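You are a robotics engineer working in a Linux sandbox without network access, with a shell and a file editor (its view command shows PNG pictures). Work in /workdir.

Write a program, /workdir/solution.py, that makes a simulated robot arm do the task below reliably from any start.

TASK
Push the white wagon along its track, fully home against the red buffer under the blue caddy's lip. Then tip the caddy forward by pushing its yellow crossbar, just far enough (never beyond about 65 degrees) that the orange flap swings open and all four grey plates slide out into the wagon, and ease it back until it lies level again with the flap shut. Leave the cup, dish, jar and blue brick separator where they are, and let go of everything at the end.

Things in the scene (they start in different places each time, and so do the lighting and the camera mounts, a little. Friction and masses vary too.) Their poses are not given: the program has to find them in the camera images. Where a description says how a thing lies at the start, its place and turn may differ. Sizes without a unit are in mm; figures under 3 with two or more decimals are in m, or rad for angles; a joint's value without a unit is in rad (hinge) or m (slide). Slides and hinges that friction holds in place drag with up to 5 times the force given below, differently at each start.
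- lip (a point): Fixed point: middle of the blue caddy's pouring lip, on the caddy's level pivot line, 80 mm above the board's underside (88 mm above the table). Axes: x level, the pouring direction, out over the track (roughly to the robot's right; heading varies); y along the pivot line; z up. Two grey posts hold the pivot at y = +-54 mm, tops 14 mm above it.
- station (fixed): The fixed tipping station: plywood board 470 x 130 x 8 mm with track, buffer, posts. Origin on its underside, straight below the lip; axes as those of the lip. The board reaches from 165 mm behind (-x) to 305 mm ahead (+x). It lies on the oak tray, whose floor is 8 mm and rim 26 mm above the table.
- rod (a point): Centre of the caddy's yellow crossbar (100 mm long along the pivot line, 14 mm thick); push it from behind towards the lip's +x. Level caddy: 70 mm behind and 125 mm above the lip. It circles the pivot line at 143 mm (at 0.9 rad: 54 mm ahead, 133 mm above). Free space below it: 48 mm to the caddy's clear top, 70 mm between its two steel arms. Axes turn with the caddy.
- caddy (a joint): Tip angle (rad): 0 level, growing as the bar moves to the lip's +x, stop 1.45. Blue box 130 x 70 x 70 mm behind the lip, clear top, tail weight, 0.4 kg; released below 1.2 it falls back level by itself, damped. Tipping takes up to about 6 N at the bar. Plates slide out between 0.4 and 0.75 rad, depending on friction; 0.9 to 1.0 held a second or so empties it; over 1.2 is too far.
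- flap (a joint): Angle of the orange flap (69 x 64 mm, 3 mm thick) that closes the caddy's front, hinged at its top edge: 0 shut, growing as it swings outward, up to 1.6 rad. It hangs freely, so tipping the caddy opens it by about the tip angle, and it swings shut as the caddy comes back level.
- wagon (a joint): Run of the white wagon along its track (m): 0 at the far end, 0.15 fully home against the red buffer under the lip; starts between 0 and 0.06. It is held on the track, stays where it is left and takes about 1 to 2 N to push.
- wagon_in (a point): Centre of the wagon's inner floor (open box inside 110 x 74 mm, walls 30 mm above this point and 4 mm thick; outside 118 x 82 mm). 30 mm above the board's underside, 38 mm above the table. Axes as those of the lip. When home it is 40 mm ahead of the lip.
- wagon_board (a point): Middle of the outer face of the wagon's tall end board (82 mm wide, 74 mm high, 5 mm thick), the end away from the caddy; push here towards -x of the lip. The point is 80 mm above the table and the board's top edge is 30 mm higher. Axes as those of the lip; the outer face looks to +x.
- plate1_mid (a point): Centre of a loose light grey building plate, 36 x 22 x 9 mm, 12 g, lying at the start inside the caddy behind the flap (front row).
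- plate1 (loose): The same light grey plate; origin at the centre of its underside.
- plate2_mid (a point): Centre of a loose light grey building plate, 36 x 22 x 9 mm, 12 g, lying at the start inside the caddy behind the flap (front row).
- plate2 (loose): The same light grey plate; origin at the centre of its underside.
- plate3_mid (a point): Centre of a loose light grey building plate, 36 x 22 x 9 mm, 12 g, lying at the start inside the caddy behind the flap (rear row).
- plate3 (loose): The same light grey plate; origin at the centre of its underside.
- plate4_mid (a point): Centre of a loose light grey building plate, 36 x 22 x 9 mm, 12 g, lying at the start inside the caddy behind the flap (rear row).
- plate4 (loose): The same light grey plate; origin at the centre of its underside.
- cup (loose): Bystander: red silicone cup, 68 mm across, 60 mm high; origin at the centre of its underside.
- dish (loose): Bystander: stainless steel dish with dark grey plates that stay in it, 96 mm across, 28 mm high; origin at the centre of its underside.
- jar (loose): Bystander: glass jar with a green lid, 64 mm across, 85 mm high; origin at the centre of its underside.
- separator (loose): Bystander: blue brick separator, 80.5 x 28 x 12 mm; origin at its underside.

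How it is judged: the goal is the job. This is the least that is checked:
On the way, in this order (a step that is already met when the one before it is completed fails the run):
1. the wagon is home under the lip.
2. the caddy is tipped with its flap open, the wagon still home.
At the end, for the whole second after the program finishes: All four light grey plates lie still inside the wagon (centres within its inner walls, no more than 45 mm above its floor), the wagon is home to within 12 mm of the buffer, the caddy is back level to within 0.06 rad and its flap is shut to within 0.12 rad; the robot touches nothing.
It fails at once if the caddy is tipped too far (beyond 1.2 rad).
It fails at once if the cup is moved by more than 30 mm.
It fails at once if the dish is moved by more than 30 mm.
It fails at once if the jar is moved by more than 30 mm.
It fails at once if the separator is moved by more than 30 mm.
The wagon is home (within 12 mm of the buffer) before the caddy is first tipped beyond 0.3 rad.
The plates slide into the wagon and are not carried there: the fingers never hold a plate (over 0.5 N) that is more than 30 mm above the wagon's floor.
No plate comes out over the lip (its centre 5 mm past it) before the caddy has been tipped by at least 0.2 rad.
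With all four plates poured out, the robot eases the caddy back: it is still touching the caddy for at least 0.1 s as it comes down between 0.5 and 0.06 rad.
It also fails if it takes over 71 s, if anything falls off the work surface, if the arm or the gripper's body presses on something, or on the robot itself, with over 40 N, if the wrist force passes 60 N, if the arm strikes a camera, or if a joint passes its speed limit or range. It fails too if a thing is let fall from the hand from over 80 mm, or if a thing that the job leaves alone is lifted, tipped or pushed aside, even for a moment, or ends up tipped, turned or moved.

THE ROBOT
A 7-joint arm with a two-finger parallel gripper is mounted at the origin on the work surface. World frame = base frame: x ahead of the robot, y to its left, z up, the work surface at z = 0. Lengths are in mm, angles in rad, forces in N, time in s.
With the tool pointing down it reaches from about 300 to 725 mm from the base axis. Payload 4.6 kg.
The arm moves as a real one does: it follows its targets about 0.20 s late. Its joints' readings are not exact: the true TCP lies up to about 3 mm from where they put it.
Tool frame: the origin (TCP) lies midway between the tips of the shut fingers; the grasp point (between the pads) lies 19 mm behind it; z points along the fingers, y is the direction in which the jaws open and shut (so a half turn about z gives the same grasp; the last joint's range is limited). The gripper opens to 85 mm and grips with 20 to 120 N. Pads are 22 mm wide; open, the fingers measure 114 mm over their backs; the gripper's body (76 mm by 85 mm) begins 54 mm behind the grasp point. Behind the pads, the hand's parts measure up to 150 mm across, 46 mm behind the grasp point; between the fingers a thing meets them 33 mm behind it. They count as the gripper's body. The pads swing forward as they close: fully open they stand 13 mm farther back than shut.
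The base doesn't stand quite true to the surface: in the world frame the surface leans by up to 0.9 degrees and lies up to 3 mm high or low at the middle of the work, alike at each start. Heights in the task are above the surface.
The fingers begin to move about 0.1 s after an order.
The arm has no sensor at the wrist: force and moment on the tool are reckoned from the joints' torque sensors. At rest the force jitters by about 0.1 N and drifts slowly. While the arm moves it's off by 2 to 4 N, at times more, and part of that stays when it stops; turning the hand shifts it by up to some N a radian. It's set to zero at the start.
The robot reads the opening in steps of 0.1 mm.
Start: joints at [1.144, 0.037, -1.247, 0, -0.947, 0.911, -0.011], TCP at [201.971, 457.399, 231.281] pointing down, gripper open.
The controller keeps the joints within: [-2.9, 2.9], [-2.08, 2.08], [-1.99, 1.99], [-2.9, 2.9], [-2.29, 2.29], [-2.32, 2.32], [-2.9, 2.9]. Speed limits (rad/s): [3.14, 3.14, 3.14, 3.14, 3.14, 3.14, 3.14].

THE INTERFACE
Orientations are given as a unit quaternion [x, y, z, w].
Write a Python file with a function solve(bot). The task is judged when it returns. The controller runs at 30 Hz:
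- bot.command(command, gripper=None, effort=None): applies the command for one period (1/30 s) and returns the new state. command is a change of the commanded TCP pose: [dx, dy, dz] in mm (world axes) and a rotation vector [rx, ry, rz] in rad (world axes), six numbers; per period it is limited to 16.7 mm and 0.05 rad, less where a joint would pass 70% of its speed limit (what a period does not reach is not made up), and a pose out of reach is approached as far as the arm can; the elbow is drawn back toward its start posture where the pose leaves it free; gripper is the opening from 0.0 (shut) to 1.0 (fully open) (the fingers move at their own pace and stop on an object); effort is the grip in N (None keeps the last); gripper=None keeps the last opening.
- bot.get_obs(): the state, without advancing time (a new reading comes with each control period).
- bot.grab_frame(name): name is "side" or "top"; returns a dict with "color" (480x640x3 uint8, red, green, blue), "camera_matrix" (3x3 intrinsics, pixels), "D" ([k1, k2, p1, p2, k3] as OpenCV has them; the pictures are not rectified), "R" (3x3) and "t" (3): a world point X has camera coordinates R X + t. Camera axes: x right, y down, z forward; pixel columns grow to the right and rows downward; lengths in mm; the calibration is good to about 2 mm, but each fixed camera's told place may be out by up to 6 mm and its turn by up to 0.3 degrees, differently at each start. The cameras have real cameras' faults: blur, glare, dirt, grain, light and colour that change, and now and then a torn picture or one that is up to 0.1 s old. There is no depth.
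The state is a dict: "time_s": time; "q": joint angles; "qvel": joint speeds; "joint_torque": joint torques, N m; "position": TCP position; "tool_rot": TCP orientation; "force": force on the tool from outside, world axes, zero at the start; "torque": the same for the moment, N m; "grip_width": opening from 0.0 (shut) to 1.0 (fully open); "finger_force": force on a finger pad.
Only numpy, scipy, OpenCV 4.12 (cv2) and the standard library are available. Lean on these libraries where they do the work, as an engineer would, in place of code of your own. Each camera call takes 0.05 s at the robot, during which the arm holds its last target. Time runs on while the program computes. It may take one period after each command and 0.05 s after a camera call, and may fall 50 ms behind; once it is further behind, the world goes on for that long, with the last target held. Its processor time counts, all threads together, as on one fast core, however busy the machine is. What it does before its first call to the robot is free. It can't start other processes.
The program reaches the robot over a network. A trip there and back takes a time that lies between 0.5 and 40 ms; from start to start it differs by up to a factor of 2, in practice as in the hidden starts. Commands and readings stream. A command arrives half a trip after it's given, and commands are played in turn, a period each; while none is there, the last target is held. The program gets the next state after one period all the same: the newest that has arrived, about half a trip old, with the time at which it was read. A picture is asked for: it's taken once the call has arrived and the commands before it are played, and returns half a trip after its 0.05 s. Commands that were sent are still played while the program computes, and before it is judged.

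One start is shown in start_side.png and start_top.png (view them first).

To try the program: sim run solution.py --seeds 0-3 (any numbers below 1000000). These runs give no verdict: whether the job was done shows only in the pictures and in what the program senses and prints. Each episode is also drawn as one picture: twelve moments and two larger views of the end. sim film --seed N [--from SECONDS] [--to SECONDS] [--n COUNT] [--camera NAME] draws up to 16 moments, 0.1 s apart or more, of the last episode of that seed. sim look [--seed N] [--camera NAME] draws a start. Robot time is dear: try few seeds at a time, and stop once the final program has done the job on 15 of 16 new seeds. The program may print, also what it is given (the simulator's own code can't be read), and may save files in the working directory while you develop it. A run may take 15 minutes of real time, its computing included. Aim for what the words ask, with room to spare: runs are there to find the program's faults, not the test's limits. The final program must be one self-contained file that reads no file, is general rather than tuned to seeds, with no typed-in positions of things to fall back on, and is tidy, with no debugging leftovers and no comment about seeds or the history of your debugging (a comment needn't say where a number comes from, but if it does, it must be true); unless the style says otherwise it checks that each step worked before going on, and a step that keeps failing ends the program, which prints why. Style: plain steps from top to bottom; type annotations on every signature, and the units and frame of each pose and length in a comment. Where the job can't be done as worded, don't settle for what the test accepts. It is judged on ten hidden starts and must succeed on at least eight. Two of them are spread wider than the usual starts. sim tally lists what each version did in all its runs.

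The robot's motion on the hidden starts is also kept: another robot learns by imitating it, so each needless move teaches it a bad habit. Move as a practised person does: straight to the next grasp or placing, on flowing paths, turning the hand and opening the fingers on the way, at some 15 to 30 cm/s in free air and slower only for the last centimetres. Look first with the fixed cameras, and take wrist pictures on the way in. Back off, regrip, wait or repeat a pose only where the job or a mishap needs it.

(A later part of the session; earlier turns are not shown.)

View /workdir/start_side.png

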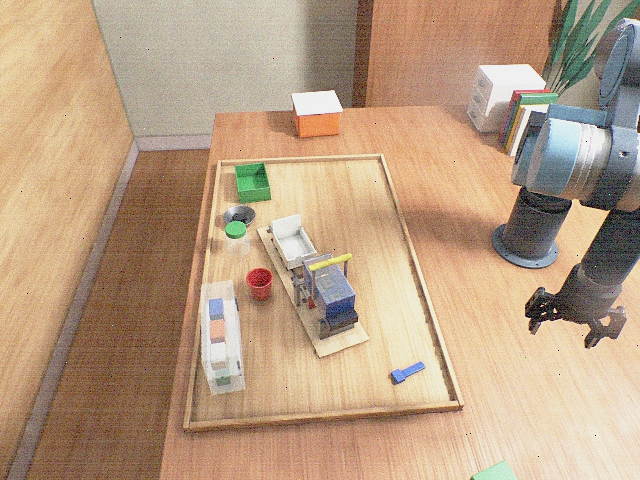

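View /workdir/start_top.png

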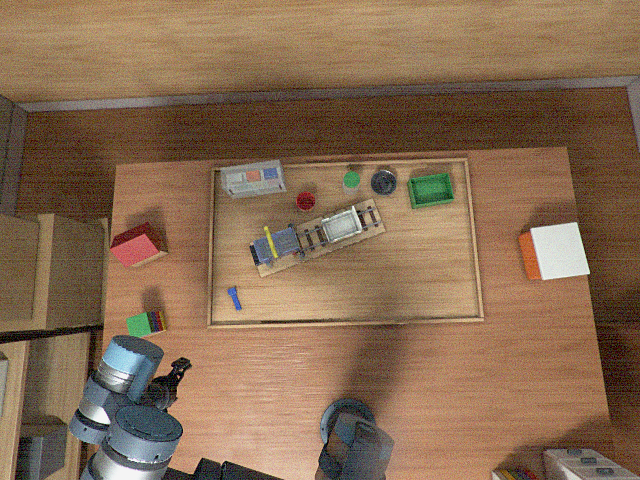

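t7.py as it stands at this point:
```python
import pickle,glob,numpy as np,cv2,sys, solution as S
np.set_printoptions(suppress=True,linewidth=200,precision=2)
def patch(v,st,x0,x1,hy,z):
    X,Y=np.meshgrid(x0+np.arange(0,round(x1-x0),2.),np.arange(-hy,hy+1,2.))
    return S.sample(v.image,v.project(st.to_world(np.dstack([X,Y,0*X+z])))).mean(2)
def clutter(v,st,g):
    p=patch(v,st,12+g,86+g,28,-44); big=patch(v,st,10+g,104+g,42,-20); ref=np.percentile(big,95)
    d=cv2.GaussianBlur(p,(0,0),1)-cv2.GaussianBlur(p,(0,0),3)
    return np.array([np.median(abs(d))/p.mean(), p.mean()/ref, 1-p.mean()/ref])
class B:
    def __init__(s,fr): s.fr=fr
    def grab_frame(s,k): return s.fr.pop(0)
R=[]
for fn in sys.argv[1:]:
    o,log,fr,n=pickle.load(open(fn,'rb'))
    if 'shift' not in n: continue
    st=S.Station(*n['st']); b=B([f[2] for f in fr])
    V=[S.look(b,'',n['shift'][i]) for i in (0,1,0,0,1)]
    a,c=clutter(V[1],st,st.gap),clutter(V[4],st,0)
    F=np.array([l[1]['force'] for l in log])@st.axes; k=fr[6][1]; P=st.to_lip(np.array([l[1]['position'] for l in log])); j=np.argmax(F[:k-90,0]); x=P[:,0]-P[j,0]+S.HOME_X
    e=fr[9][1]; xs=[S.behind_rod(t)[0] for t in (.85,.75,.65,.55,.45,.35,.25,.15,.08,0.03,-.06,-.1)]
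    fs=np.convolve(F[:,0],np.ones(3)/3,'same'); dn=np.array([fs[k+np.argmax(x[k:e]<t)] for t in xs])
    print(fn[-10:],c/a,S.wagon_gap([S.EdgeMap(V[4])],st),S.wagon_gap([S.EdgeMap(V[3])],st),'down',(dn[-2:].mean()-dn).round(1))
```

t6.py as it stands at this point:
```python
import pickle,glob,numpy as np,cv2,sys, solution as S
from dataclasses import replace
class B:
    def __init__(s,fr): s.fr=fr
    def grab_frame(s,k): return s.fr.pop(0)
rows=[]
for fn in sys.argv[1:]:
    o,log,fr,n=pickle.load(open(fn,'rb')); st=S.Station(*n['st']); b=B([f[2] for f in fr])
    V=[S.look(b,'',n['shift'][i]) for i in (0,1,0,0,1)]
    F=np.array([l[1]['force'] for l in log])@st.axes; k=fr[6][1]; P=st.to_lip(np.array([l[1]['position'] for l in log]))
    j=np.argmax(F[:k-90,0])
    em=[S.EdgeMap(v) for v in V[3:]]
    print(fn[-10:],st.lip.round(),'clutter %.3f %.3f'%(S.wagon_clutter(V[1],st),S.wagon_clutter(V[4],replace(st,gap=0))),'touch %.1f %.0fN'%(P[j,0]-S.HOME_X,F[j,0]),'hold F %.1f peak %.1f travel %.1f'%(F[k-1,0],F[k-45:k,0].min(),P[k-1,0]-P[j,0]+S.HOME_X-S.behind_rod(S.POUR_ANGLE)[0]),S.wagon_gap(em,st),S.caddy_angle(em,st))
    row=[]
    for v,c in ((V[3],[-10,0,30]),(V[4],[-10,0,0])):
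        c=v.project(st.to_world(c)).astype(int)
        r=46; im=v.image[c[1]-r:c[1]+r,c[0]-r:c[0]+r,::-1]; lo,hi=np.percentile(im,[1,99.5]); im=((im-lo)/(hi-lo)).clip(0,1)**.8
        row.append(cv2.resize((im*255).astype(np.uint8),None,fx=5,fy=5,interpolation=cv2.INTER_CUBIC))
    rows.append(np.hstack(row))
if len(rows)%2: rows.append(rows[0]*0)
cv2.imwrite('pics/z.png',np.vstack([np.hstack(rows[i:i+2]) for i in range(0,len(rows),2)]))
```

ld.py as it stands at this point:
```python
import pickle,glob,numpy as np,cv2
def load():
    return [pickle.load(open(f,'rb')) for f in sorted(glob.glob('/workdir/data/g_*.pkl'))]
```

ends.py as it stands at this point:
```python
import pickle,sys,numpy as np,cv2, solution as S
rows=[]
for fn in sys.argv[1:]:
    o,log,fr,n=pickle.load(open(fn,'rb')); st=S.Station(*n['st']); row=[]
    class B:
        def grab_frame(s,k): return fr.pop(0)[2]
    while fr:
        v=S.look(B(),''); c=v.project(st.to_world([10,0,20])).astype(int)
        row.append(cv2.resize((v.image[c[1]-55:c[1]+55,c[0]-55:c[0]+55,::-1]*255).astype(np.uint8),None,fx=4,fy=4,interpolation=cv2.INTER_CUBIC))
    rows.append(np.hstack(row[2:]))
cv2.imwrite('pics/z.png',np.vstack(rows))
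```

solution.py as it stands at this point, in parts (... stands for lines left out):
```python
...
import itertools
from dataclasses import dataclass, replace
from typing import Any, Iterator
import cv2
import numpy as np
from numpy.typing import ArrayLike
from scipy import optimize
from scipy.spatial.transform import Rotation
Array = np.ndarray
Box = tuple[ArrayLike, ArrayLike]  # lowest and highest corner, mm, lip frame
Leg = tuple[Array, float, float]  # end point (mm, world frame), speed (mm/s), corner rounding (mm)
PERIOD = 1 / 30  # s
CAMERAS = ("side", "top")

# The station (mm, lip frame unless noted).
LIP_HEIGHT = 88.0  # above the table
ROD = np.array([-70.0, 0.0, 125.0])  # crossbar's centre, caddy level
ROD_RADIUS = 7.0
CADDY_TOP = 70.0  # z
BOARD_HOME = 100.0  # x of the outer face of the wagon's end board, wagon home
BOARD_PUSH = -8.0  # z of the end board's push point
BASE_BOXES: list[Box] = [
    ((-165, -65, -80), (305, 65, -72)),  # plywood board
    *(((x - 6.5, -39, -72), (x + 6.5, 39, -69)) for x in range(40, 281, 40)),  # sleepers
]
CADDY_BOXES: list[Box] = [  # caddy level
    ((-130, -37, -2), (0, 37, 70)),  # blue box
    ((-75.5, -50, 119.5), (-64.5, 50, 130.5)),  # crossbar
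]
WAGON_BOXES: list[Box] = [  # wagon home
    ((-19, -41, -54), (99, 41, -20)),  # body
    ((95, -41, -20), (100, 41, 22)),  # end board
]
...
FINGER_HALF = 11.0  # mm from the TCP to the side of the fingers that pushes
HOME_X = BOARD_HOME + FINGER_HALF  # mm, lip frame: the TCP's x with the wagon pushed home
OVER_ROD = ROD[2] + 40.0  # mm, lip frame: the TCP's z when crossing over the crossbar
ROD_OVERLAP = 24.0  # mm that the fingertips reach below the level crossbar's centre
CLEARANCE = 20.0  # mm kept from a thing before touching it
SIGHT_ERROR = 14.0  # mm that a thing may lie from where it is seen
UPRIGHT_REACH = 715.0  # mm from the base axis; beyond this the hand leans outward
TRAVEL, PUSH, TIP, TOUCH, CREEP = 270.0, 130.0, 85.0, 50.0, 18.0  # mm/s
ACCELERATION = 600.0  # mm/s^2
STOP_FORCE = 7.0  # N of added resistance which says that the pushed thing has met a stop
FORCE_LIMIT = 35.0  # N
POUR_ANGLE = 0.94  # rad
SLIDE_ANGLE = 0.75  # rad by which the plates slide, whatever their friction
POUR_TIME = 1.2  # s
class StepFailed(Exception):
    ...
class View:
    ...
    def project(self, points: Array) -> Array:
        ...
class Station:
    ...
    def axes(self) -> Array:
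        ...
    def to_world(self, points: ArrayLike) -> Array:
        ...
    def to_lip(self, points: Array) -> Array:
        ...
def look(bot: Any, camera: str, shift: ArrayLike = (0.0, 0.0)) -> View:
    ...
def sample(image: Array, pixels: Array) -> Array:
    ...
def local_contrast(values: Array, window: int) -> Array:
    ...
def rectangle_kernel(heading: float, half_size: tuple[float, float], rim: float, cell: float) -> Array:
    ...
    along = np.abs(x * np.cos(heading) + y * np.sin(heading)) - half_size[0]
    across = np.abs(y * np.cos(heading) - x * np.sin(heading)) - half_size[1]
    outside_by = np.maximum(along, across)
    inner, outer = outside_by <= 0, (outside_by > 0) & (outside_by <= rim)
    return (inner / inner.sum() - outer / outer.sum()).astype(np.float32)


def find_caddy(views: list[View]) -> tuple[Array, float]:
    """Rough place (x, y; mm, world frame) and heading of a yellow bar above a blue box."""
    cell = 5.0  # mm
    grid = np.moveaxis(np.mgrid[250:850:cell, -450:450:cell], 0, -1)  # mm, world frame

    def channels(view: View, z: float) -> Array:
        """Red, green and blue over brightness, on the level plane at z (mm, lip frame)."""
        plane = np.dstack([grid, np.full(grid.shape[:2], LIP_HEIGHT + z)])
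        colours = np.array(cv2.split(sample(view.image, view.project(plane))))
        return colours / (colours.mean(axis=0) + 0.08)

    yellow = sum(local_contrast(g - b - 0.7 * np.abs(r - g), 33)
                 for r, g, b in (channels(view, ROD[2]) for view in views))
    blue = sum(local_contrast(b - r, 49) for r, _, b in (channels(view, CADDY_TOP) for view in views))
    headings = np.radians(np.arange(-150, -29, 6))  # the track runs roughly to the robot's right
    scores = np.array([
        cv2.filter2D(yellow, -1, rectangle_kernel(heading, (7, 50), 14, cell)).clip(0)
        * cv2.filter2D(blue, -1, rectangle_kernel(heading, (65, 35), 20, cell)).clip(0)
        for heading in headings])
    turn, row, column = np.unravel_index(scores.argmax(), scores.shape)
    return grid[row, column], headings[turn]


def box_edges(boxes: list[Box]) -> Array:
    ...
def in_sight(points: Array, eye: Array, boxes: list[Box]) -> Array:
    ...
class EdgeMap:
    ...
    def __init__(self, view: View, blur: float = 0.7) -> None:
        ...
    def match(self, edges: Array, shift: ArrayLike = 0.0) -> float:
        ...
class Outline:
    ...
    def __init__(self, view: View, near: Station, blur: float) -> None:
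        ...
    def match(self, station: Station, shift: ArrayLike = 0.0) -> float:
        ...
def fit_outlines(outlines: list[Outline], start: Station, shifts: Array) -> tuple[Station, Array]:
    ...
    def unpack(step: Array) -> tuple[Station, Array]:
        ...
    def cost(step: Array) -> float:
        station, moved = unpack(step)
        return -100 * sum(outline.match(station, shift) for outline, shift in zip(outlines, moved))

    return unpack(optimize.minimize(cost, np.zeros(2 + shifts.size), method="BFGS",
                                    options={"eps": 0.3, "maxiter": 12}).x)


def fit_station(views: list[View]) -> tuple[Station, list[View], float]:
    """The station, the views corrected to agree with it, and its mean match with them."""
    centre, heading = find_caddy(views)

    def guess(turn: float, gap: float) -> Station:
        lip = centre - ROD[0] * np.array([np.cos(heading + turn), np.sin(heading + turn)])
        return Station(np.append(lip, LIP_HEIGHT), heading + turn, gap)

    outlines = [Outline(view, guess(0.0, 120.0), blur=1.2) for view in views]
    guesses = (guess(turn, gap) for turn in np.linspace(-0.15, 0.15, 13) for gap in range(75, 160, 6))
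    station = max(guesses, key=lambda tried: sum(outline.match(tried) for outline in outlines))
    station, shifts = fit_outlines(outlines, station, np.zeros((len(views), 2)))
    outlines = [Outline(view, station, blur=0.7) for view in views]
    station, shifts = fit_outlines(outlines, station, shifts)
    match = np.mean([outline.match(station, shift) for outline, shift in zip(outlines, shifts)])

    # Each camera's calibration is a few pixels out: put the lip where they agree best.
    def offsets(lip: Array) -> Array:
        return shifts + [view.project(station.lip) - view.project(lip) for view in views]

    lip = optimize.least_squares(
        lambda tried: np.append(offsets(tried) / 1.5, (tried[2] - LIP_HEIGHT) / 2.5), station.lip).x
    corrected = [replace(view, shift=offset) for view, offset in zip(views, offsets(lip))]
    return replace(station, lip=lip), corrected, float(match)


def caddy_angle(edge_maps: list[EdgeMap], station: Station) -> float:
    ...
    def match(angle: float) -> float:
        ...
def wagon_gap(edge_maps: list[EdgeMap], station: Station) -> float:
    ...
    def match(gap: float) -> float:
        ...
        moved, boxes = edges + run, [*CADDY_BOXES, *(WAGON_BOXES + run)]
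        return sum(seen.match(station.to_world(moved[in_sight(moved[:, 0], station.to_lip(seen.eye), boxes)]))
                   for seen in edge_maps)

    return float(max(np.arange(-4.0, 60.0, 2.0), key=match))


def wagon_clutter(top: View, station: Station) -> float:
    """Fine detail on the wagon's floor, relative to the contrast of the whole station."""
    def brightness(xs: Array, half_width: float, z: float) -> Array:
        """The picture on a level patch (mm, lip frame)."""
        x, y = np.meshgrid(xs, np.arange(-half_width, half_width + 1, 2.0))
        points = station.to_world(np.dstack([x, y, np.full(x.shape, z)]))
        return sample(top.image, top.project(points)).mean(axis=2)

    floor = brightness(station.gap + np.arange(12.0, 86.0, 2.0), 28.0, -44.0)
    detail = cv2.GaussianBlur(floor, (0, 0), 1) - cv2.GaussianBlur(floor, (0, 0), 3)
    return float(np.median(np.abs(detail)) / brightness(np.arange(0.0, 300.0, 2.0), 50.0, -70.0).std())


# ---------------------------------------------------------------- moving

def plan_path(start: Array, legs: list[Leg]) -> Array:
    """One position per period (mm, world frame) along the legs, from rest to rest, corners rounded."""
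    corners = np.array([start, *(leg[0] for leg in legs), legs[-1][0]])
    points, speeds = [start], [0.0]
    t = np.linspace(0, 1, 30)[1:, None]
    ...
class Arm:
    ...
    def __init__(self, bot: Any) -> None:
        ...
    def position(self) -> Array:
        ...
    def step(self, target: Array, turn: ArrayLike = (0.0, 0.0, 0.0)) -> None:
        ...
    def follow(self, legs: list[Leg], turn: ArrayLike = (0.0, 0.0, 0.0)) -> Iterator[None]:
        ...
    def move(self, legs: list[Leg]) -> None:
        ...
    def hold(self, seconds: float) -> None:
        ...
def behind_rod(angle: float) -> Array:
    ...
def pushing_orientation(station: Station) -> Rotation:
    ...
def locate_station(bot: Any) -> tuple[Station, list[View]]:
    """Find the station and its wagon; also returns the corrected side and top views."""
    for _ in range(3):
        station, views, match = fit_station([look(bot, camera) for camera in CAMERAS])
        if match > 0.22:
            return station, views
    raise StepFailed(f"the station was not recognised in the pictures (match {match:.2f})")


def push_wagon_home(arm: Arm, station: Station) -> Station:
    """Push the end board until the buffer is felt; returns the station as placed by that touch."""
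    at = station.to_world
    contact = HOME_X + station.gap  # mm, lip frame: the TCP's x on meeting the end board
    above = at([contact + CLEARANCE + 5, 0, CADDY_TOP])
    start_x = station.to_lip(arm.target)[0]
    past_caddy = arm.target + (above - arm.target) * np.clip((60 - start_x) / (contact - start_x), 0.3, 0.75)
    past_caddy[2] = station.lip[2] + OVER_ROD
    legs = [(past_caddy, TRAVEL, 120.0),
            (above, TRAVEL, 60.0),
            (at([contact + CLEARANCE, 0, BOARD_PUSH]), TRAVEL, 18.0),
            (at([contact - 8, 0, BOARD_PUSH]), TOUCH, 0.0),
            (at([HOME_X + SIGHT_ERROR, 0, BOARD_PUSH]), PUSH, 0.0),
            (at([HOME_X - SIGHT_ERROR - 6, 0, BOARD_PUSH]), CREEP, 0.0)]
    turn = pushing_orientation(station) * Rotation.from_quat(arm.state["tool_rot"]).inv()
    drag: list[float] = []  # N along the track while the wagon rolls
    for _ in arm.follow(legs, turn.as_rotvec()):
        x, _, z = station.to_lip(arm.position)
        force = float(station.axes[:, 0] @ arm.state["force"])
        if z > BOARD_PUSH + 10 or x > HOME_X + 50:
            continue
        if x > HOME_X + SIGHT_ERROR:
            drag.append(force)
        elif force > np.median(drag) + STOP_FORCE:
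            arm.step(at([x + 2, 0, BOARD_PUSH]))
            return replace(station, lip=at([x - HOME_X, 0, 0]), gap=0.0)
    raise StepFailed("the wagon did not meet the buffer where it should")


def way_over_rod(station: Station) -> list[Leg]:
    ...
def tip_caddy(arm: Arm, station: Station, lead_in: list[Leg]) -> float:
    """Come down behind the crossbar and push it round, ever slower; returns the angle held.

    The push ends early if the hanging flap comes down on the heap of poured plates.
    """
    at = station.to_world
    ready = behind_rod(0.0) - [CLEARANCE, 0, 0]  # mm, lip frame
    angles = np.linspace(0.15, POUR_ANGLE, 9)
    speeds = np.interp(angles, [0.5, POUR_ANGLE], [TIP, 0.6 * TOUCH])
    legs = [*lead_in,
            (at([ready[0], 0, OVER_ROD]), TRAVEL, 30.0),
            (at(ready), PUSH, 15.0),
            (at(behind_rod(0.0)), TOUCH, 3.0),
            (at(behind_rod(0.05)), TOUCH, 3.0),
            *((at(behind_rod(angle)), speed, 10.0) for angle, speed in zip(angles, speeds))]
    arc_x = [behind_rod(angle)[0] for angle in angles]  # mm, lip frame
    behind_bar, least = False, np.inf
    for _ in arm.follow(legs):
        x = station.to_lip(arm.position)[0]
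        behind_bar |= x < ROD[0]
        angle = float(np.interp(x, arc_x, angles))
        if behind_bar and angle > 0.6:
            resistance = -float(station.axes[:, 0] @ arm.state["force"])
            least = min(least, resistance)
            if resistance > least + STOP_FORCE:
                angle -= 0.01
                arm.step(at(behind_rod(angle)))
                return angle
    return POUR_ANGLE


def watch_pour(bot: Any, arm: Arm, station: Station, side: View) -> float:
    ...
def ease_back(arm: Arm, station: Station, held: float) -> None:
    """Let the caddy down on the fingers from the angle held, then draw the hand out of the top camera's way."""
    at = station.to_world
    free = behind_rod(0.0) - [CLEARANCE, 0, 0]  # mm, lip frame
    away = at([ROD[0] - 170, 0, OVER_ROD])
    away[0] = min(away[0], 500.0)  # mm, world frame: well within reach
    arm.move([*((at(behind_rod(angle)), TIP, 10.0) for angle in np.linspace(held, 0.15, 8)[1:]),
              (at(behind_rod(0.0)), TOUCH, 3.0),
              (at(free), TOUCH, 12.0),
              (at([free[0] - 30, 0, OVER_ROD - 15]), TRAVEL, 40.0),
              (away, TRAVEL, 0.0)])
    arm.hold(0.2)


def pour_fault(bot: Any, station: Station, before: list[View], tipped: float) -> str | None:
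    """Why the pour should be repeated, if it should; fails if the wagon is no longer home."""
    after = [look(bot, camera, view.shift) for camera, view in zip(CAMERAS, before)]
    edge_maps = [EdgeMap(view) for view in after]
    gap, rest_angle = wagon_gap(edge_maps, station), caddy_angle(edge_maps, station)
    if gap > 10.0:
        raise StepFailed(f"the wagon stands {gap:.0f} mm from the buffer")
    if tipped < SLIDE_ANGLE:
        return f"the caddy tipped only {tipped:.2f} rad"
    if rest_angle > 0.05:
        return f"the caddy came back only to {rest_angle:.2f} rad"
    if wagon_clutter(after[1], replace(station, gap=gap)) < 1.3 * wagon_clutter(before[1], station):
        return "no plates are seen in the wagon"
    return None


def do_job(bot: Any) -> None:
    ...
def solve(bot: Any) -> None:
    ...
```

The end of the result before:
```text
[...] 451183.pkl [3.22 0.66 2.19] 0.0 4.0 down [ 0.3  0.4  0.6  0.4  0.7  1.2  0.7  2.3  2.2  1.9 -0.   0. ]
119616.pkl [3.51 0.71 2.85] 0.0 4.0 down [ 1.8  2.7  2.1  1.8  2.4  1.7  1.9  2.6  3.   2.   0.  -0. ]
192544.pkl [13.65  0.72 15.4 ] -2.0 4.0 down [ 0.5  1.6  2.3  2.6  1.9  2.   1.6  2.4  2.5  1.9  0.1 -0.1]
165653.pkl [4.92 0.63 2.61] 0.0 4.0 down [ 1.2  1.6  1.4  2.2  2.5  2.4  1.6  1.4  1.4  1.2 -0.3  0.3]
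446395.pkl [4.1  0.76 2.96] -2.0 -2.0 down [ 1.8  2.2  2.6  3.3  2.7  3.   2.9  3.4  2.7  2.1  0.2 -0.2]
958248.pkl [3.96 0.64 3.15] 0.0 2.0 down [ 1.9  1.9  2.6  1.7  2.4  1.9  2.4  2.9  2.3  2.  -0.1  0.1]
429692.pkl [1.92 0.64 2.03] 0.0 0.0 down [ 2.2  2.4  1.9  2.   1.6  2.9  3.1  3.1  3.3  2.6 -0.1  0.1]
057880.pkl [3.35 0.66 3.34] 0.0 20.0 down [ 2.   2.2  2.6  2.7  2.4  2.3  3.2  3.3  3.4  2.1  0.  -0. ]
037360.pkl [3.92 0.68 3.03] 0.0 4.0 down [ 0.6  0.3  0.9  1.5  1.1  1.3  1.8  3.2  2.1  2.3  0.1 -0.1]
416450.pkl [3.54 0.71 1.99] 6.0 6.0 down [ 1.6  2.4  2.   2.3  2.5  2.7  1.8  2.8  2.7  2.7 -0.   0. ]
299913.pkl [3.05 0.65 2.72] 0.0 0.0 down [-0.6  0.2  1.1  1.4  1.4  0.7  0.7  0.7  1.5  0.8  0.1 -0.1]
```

```bash
cd /workdir; python3 - <<'E'
s=open('solution.py').read()
i=s.index('def wagon_clutter'); j=s.index('# ---------------------------------------------------------------- moving')
s=s[:i]+'''def wagon_clutter(top: View, station: Station) -> float:
    """Fine detail on the wagon's floor, relative to its brightness."""
    x, y = np.mgrid[12:86:2, -28:29:2]  # mm, lip frame: the floor clear of the caddy, wagon home
    points = station.to_world(np.dstack([x + station.gap, y, np.full(x.shape, -44.0)]))
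    floor = sample(top.image, top.project(points)).mean(axis=2)
    detail = cv2.GaussianBlur(floor, (0, 0), 1) - cv2.GaussianBlur(floor, (0, 0), 3)
    return float(np.median(np.abs(detail)) / floor.mean())


'''+s[j:]
s=s.replace('''    arm.move([*((at(behind_rod(angle)), TIP, 10.0) for angle in np.linspace(held, 0.15, 8)[1:]),
''','''    angles = np.linspace(held, 0.1, 9)[1:]
    speeds = np.interp(angles, [0.3, POUR_ANGLE], [LOWER, GENTLE])  # the damped caddy falls slowest at the top
    arm.move([*((at(behind_rod(angle)), speed, 10.0) for angle, speed in zip(angles, speeds)),
''')
s=s.replace("[TIP, 0.6 * TOUCH]","[TIP, GENTLE]")
s=s.replace("TRAVEL, PUSH, TIP, TOUCH, CREEP = 270.0, 130.0, 85.0, 50.0, 18.0  # mm/s","""TRAVEL, PUSH, TOUCH, CREEP = 270.0, 130.0, 50.0, 18.0  # mm/s
TIP, LOWER, GENTLE = 85.0, 60.0, 30.0  # mm/s at the crossbar: up, down, and near the top""")
s=s.replace("if gap > 10.0:","if gap > HOME_TOLERANCE:").replace("BOARD_PUSH = -8.0","HOME_TOLERANCE = 12.0  # from the buffer\nBOARD_PUSH = -8.0")
s=s.replace('''        elif force > np.median(drag) + STOP_FORCE:''','''        elif drag and force > np.median(drag) + STOP_FORCE:''')
open('solution.py','w').write(s)
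E
mv data/r_* old; cat solution.py wrap.txt | sed 's/^POUR_ANGLE = .*/POUR_ANGLE = 0.25/; s/^SLIDE_ANGLE = .*/SLIDE_ANGLE = 0.1/; s/\[0.5, POUR_ANGLE\]/[0.5, 0.94]/; s/\[0.3, POUR_ANGLE\]/[0.3, 0.94]/' > neg.py; sim run neg.py --seeds 3 | grep -v drawn
cat solution.py wrap.txt | sed 's/^UPRIGHT_REACH = .*/UPRIGHT_REACH = 600.0/' > lean.py; sim run lean.py --seeds 14; python3 t7.py data/r_*; mv data/r_* old
```

```text
seed 3: ran (14.61 s, 0.58 s of it while the program computed)
  peaks (forces smoothed over 0.04 s; joint_speed as a share of its limit): {'wrist_N': 19.69, 'joint_speed': 0.32}
  printed:
    [456. 109.  88.] -1.51 98
    Done: wagon home and loaded, caddy tipped to 0.24 rad and level again.
    /workdir/data/r_1799221439625339228.pkl
1 run
seed 14: ran (19.07 s, 0.54 s of it while the program computed)
  peaks (forces smoothed over 0.04 s; joint_speed as a share of its limit): {'wrist_N': 13.66, 'joint_speed': 0.31}
  printed:
    [635. 117.  89.] -1.3 134
    Done: wagon home and loaded, caddy tipped to 0.92 rad and level again.
    /workdir/data/r_1799221467181486100.pkl
seed 14 drawn, picture: /workdir/pics/film_35_14.png
1 run
339228.pkl [1.41 1.02 0.94] 0.0 4.0 down [ 6.9  6.9  6.9  6.9  6.9  6.9  6.9  2.1  1.9  0.9 -0.1  0.1]
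486100.pkl [5.8  0.67 2.98] 2.0 2.0 down [ 2.5  2.4  2.2  2.8  2.5  2.1  1.7  1.1  1.5  1.2 -0.2  0.2]
```

```bash
cd /workdir; python3 - <<'E'
s=open('solution.py').read()
i=s.index('def wagon_clutter'); j=s.index('# ---------------------------------------------------------------- moving')
s=s[:i]+'''def wagon_shade(top: View, station: Station) -> float:
    """How dark the wagon's floor is: 0 as white as its rim, 1 as dark as the sleepers."""
    def brightness(first_x: float, length: int, half_width: int, z: float) -> Array:
        """The picture on a level patch along the track (mm, lip frame)."""
        x, y = np.mgrid[0:length:2, -half_width:half_width + 1:2]
        points = station.to_world(np.dstack([first_x + x, y, np.full(x.shape, z)]))
        return sample(top.image, top.project(points)).mean(axis=2)

    floor = brightness(station.gap + 12, 74, 28, -44.0).mean()
    white = np.percentile(brightness(station.gap + 10, 94, 42, -20.0), 95)
    dark = np.percentile(brightness(20.0, 280, 36, -70.0), 3)
    return float((white - floor) / max(white - dark, 0.01))


'''+s[j:]
s=s.replace("if wagon_clutter(after[1], replace(station, gap=gap)) < 1.3 * wagon_clutter(before[1], station):","if wagon_shade(after[1], replace(station, gap=gap)) < wagon_shade(before[1], station) + 0.1:")
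open('solution.py','w').write(s)
E
sed -i 's/wagon_clutter/wagon_shade/g' t6.py; python3 t6.py $(ls old/r_* | tail -n +3) | cut -c1-56
```

```text
787234.pkl [494. 102.  87.] clutter 0.065 0.345 touch 3.
828621.pkl [511. 170.  89.] clutter 0.146 0.608 touch 3.
861915.pkl [613. 155.  88.] clutter 0.337 0.750 touch -1
451183.pkl [625. 118.  87.] clutter 0.299 0.699 touch 6.
119616.pkl [537.  79.  89.] clutter 0.205 0.554 touch -0
192544.pkl [511.  67.  88.] clutter 0.067 0.621 touch -2
165653.pkl [492.   1.  89.] clutter 0.252 0.675 touch 6.
446395.pkl [635.  66.  90.] clutter 0.162 0.478 touch -2
958248.pkl [493.  85.  89.] clutter 0.199 0.643 touch -3
429692.pkl [581.  97.  87.] clutter 0.343 0.730 touch -5
057880.pkl [537.  56.  89.] clutter 0.181 0.611 touch -1
037360.pkl [623.  50.  90.] clutter 0.217 0.623 touch 2.
416450.pkl [520.  74.  88.] clutter 0.275 0.580 touch -3
299913.pkl [487. 159.  87.] clutter 0.237 0.635 touch -4
339228.pkl [456. 109.  88.] clutter 0.374 0.348 touch -4
486100.pkl [635. 117.  89.] clutter 0.208 0.579 touch -0
```

```bash
cd /workdir; python3 - <<'E'
s=open('solution.py').read()
s=s.replace("match = np.mean([outline.match(station, shift) for outline, shift in zip(outlines, shifts)])","match = max(outline.match(station, shift) for outline, shift in zip(outlines, shifts))")
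s=s.replace("and its mean match with them","and its best match with one of them").replace("corrected, float(match)","corrected, match").replace("match > 0.22","match > 0.3")
open('solution.py','w').write(s)
E
cat > t8.py <<'E'
from ld import *; import solution as S
from dataclasses import replace
class B:
    def __init__(s,fr): s.fr={k:list(v) for k,v in fr.items()}
    def grab_frame(s,n): return s.fr[n].pop(0)
rng=np.random.default_rng(0)
for i,(o,fr) in enumerate(load()):
    b=B(fr); V=[S.look(b,'side'),S.look(b,'top')]; st,_,m=S.fit_station(V); out=[f'{m:.2f}']
    for k in (0,1):
        W=list(V); W[k]=replace(V[k],image=(0.95+0.003*rng.standard_normal(V[k].image.shape)).astype(np.float32))
        s2,_,m2=S.fit_station(W); out.append(f'| {np.linalg.norm(s2.lip-st.lip):5.1f} {s2.heading-st.heading:6.3f} {s2.gap-st.gap:5.1f} {m2:.2f}')
    W=[]
    for v in V:
        mk=np.zeros((480,640),np.uint8); cv2.fillConvexPoly(mk,cv2.convexHull(v.project(st.to_world([[x,y,z] for x in(-180,320) for y in(-80,80) for z in(-80,140)])).astype(np.int32)),1)
        W.append(replace(v,image=cv2.inpaint((v.image*255).astype(np.uint8),mk,3,0).astype(np.float32)/255))
    out.append('| hidden %.2f'%S.fit_station(W)[2]); print(i,*out)
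E
python3 t8.py; sim run solution.py --seeds 200-207 | grep -v drawn
```

```text
0 0.45 |   3.4  0.000   0.0 0.44 |   1.5  0.004  -1.7 0.46 | hidden 0.16
1 0.43 |   6.2 -0.000  -0.1 0.43 | 533.8 -0.244 -58.5 0.21 | hidden 0.09
2 0.47 |   1.9 -0.003  -2.0 0.39 | 429.6  0.386 -67.2 0.19 | hidden 0.18
3 0.47 |   0.7  0.004  -0.1 0.41 | 459.0 -0.288  52.5 0.10 | hidden 0.07
4 0.48 |   4.5 -0.001  -2.8 0.45 |   3.4  0.001   3.9 0.47 | hidden 0.12
5 0.50 |   4.6  0.005  -0.6 0.42 | 380.8  0.303 -24.4 0.14 | hidden 0.04
6 0.46 |   3.0  0.001  -1.6 0.38 |   2.7 -0.004   1.1 0.47 | hidden 0.05
7 0.44 |   5.7 -0.007  -0.8 0.43 | 482.3 -0.122 -46.5 0.22 | hidden 0.13
8 0.51 |   2.5  0.006  -1.3 0.40 | 457.0  0.352 -76.2 0.11 | hidden 0.14
9 0.45 |   6.4  0.002  -0.8 0.35 |   3.2 -0.006   0.5 0.44 | hidden 0.09
10 0.43 |   7.4  0.005   0.2 0.37 |   4.9  0.000   0.8 0.44 | hidden 0.16
11 0.48 |   3.1 -0.010   1.0 0.48 | 586.0  0.353 -44.9 0.18 | hidden 0.16
12 0.43 |   2.6 -0.007   0.1 0.37 | 312.7  0.311 -47.0 0.16 | hidden 0.08
13 0.50 |   5.0 -0.007  -1.2 0.30 | 426.7  0.211 -31.4 0.12 | hidden 0.09
14 0.44 |   6.4  0.003  -1.3 0.37 | 435.4 -0.118 -61.4 0.09 | hidden 0.03
15 0.43 |   1.4  0.012  -0.1 0.34 | 423.9  0.425 -65.6 0.12 | hidden 0.13
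seed 200: ran (19.22 s, 0.69 s of it while the program computed)
  peaks (forces smoothed over 0.04 s; joint_speed as a share of its limit): {'wrist_N': 17.68, 'joint_speed': 0.24}
  printed:
    Done: wagon home and loaded, caddy tipped to 0.92 rad and level again.
seed 201: ran (18.31 s, 0.62 s of it while the program computed)
  peaks (forces smoothed over 0.04 s; joint_speed as a share of its limit): {'wrist_N': 15.22, 'joint_speed': 0.3}
  printed:
    Done: wagon home and loaded, caddy tipped to 0.92 rad and level again.
seed 202: ran (18.9 s, 0.63 s of it while the program computed)
  peaks (forces smoothed over 0.04 s; joint_speed as a share of its limit): {'wrist_N': 17.83, 'joint_speed': 0.31}
  printed:
    Done: wagon home and loaded, caddy tipped to 0.92 rad and level again.
seed 203: ran (18.87 s, 0.57 s of it while the program computed)
  peaks (forces smoothed over 0.04 s; joint_speed as a share of its limit): {'wrist_N': 17.13, 'joint_speed': 0.25}
  printed:
    Done: wagon home and loaded, caddy tipped to 0.92 rad and level again.
seed 204: ran (18.72 s, 0.53 s of it while the program computed)
  peaks (forces smoothed over 0.04 s; joint_speed as a share of its limit): {'wrist_N': 19.5, 'joint_speed': 0.25}
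  printed:
    Done: wagon home and loaded, caddy tipped to 0.90 rad and level again.
seed 205: ran (18.83 s, 0.51 s of it while the program computed)
  peaks (forces smoothed over 0.04 s; joint_speed as a share of its limit): {'wrist_N': 16.8, 'joint_speed': 0.28}
  printed:
    Done: wagon home and loaded, caddy tipped to 0.90 rad and level again.
seed 206: ran (18.72 s, 0.66 s of it while the program computed)
  peaks (forces smoothed over 0.04 s; joint_speed as a share of its limit): {'wrist_N': 17.73, 'joint_speed': 0.26}
  printed:
    Done: wagon home and loaded, caddy tipped to 0.90 rad and level again.
seed 207: ran (18.47 s, 0.47 s of it while the program computed)
  peaks (forces smoothed over 0.04 s; joint_speed as a share of its limit): {'wrist_N': 16.53, 'joint_speed': 0.3}
  printed:
    Done: wagon home and loaded, caddy tipped to 0.92 rad and level again.
8 run
```

```bash
cd /workdir; python3 - <<'E'
s=open('solution.py').read()
s=s.replace('''def find_caddy(views: list[View]) -> tuple[Array, float]:
    """Rough place (x, y; mm, world frame) and heading of a yellow bar above a blue box."""''','''def caddy_candidates(views: list[View]) -> Iterator[tuple[Array, float]]:
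    """Rough places (x, y; mm, world frame) and headings of a yellow bar above a blue box, best first."""''')
s=s.replace('''    turn, row, column = np.unravel_index(scores.argmax(), scores.shape)
    return grid[row, column], headings[turn]
''','''    for _ in range(6):
        turn, row, column = np.unravel_index(scores.argmax(), scores.shape)
        yield grid[row, column], headings[turn]
        scores[:, np.linalg.norm(grid - grid[row, column], axis=2) < 60] = 0
''')
s=s.replace('''def fit_station(views: list[View]) -> tuple[Station, list[View], float]:
    """The station, the views corrected to agree with it, and its best match with one of them."""
    centre, heading = find_caddy(views)

''','''def fit_station(views: list[View], centre: Array, heading: float) -> tuple[Station, list[View], float]:
    """Fit the station around a rough place of its crossbar (x, y; mm, world frame) and heading.

    Returns the station, the views corrected to agree with it, and its best match with one of them.
    """
''')
s=s.replace('''        station, views, match = fit_station([look(bot, camera) for camera in CAMERAS])
        if match > 0.3:
            return station, views
    raise StepFailed(f"the station was not recognised in the pictures (match {match:.2f})")''','''        views = [look(bot, camera) for camera in CAMERAS]
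        for centre, heading in caddy_candidates(views):
            station, corrected, match = fit_station(views, centre, heading)
            if match > 0.3:
                return station, corrected
    raise StepFailed("the station was not recognised in the pictures")''')
open('solution.py','w').write(s)
t=open('t8.py').read()
t=t.replace("S.fit_station(","fit(").replace("rng=","""def fit(V):
    best=None
    for n,c in enumerate(S.caddy_candidates(V)):
        r=S.fit_station(V,*c)
        if best is None or r[2]>best[2]: best=(r[0],r[1],r[2])
        if r[2]>.3: break
    print(n,end=' '); return best
rng=""")
open('t8.py','w').write(t)
E
python3 t8.py
cat > mont.py <<'E'
import cv2,glob,sys,numpy as np,os
ims=[]
for s in range(int(sys.argv[1]),int(sys.argv[2])+1):
    im=cv2.imread(max(glob.glob(f'pics/film_*_{s}.png'),key=os.path.getmtime))[675:]
    a=cv2.resize(im[120:320,190:440],None,fx=2,fy=2,interpolation=cv2.INTER_CUBIC); b=cv2.resize(im[140:390,770:1020],(400,400),interpolation=cv2.INTER_CUBIC)
    ims.append(cv2.putText(np.hstack([a,b]),str(s),(5,25),0,.8,(0,255,255),2))
cv2.imwrite('pics/z.png',np.vstack([np.hstack(ims[i:i+2]) for i in range(0,len(ims),2)]))
E
python3 mont.py 200 207
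```

View /workdir/pics/z.png

```text
0 0 0 5 0 0.45 |   3.4  0.000   0.0 0.44 |   1.5  0.004  -1.7 0.46 | hidden 0.16
0 0 5 5 1 0.43 |   6.2 -0.000  -0.1 0.43 | 533.8 -0.244 -58.5 0.21 | hidden 0.20
0 0 2 5 2 0.47 |   1.9 -0.003  -2.0 0.39 |   5.9 -0.000   0.5 0.46 | hidden 0.18
0 0 5 5 3 0.47 |   0.7  0.004  -0.1 0.41 |  12.1 -0.110   3.0 0.28 | hidden 0.14
0 0 0 5 4 0.48 |   4.5 -0.001  -2.8 0.45 |   3.4  0.001   3.9 0.47 | hidden 0.12
0 0 1 5 5 0.50 |   4.6  0.005  -0.6 0.42 |   1.9  0.005  -0.7 0.50 | hidden 0.18
0 0 0 5 6 0.46 |   3.0  0.001  -1.6 0.38 |   2.7 -0.004   1.1 0.47 | hidden 0.12
0 0 1 5 7 0.44 |   5.7 -0.007  -0.8 0.43 |   7.3  0.003  -0.7 0.41 | hidden 0.17
0 0 1 5 8 0.51 |   2.5  0.006  -1.3 0.40 |   4.9  0.002   0.7 0.51 | hidden 0.16
0 0 0 5 9 0.45 |   6.4  0.002  -0.8 0.35 |   3.2 -0.006   0.5 0.44 | hidden 0.11
0 0 0 5 10 0.43 |   7.4  0.005   0.2 0.37 |   4.9  0.000   0.8 0.44 | hidden 0.16
0 0 5 5 11 0.48 |   3.1 -0.010   1.0 0.48 |   0.7  0.005   0.0 0.48 | hidden 0.16
0 0 1 5 12 0.43 |   2.6 -0.007   0.1 0.37 |   8.1 -0.002   0.7 0.43 | hidden 0.22
0 0 1 5 13 0.50 |   5.0 -0.007  -1.2 0.30 |   7.6 -0.002   8.0 0.48 | hidden 0.14
0 0 5 5 14 0.44 |   6.4  0.003  -1.3 0.37 |  11.6 -0.091   5.6 0.25 | hidden 0.17
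0 0 1 5 15 0.43 |   1.4  0.012  -0.1 0.34 |   2.0 -0.004   0.1 0.43 | hidden 0.13
```

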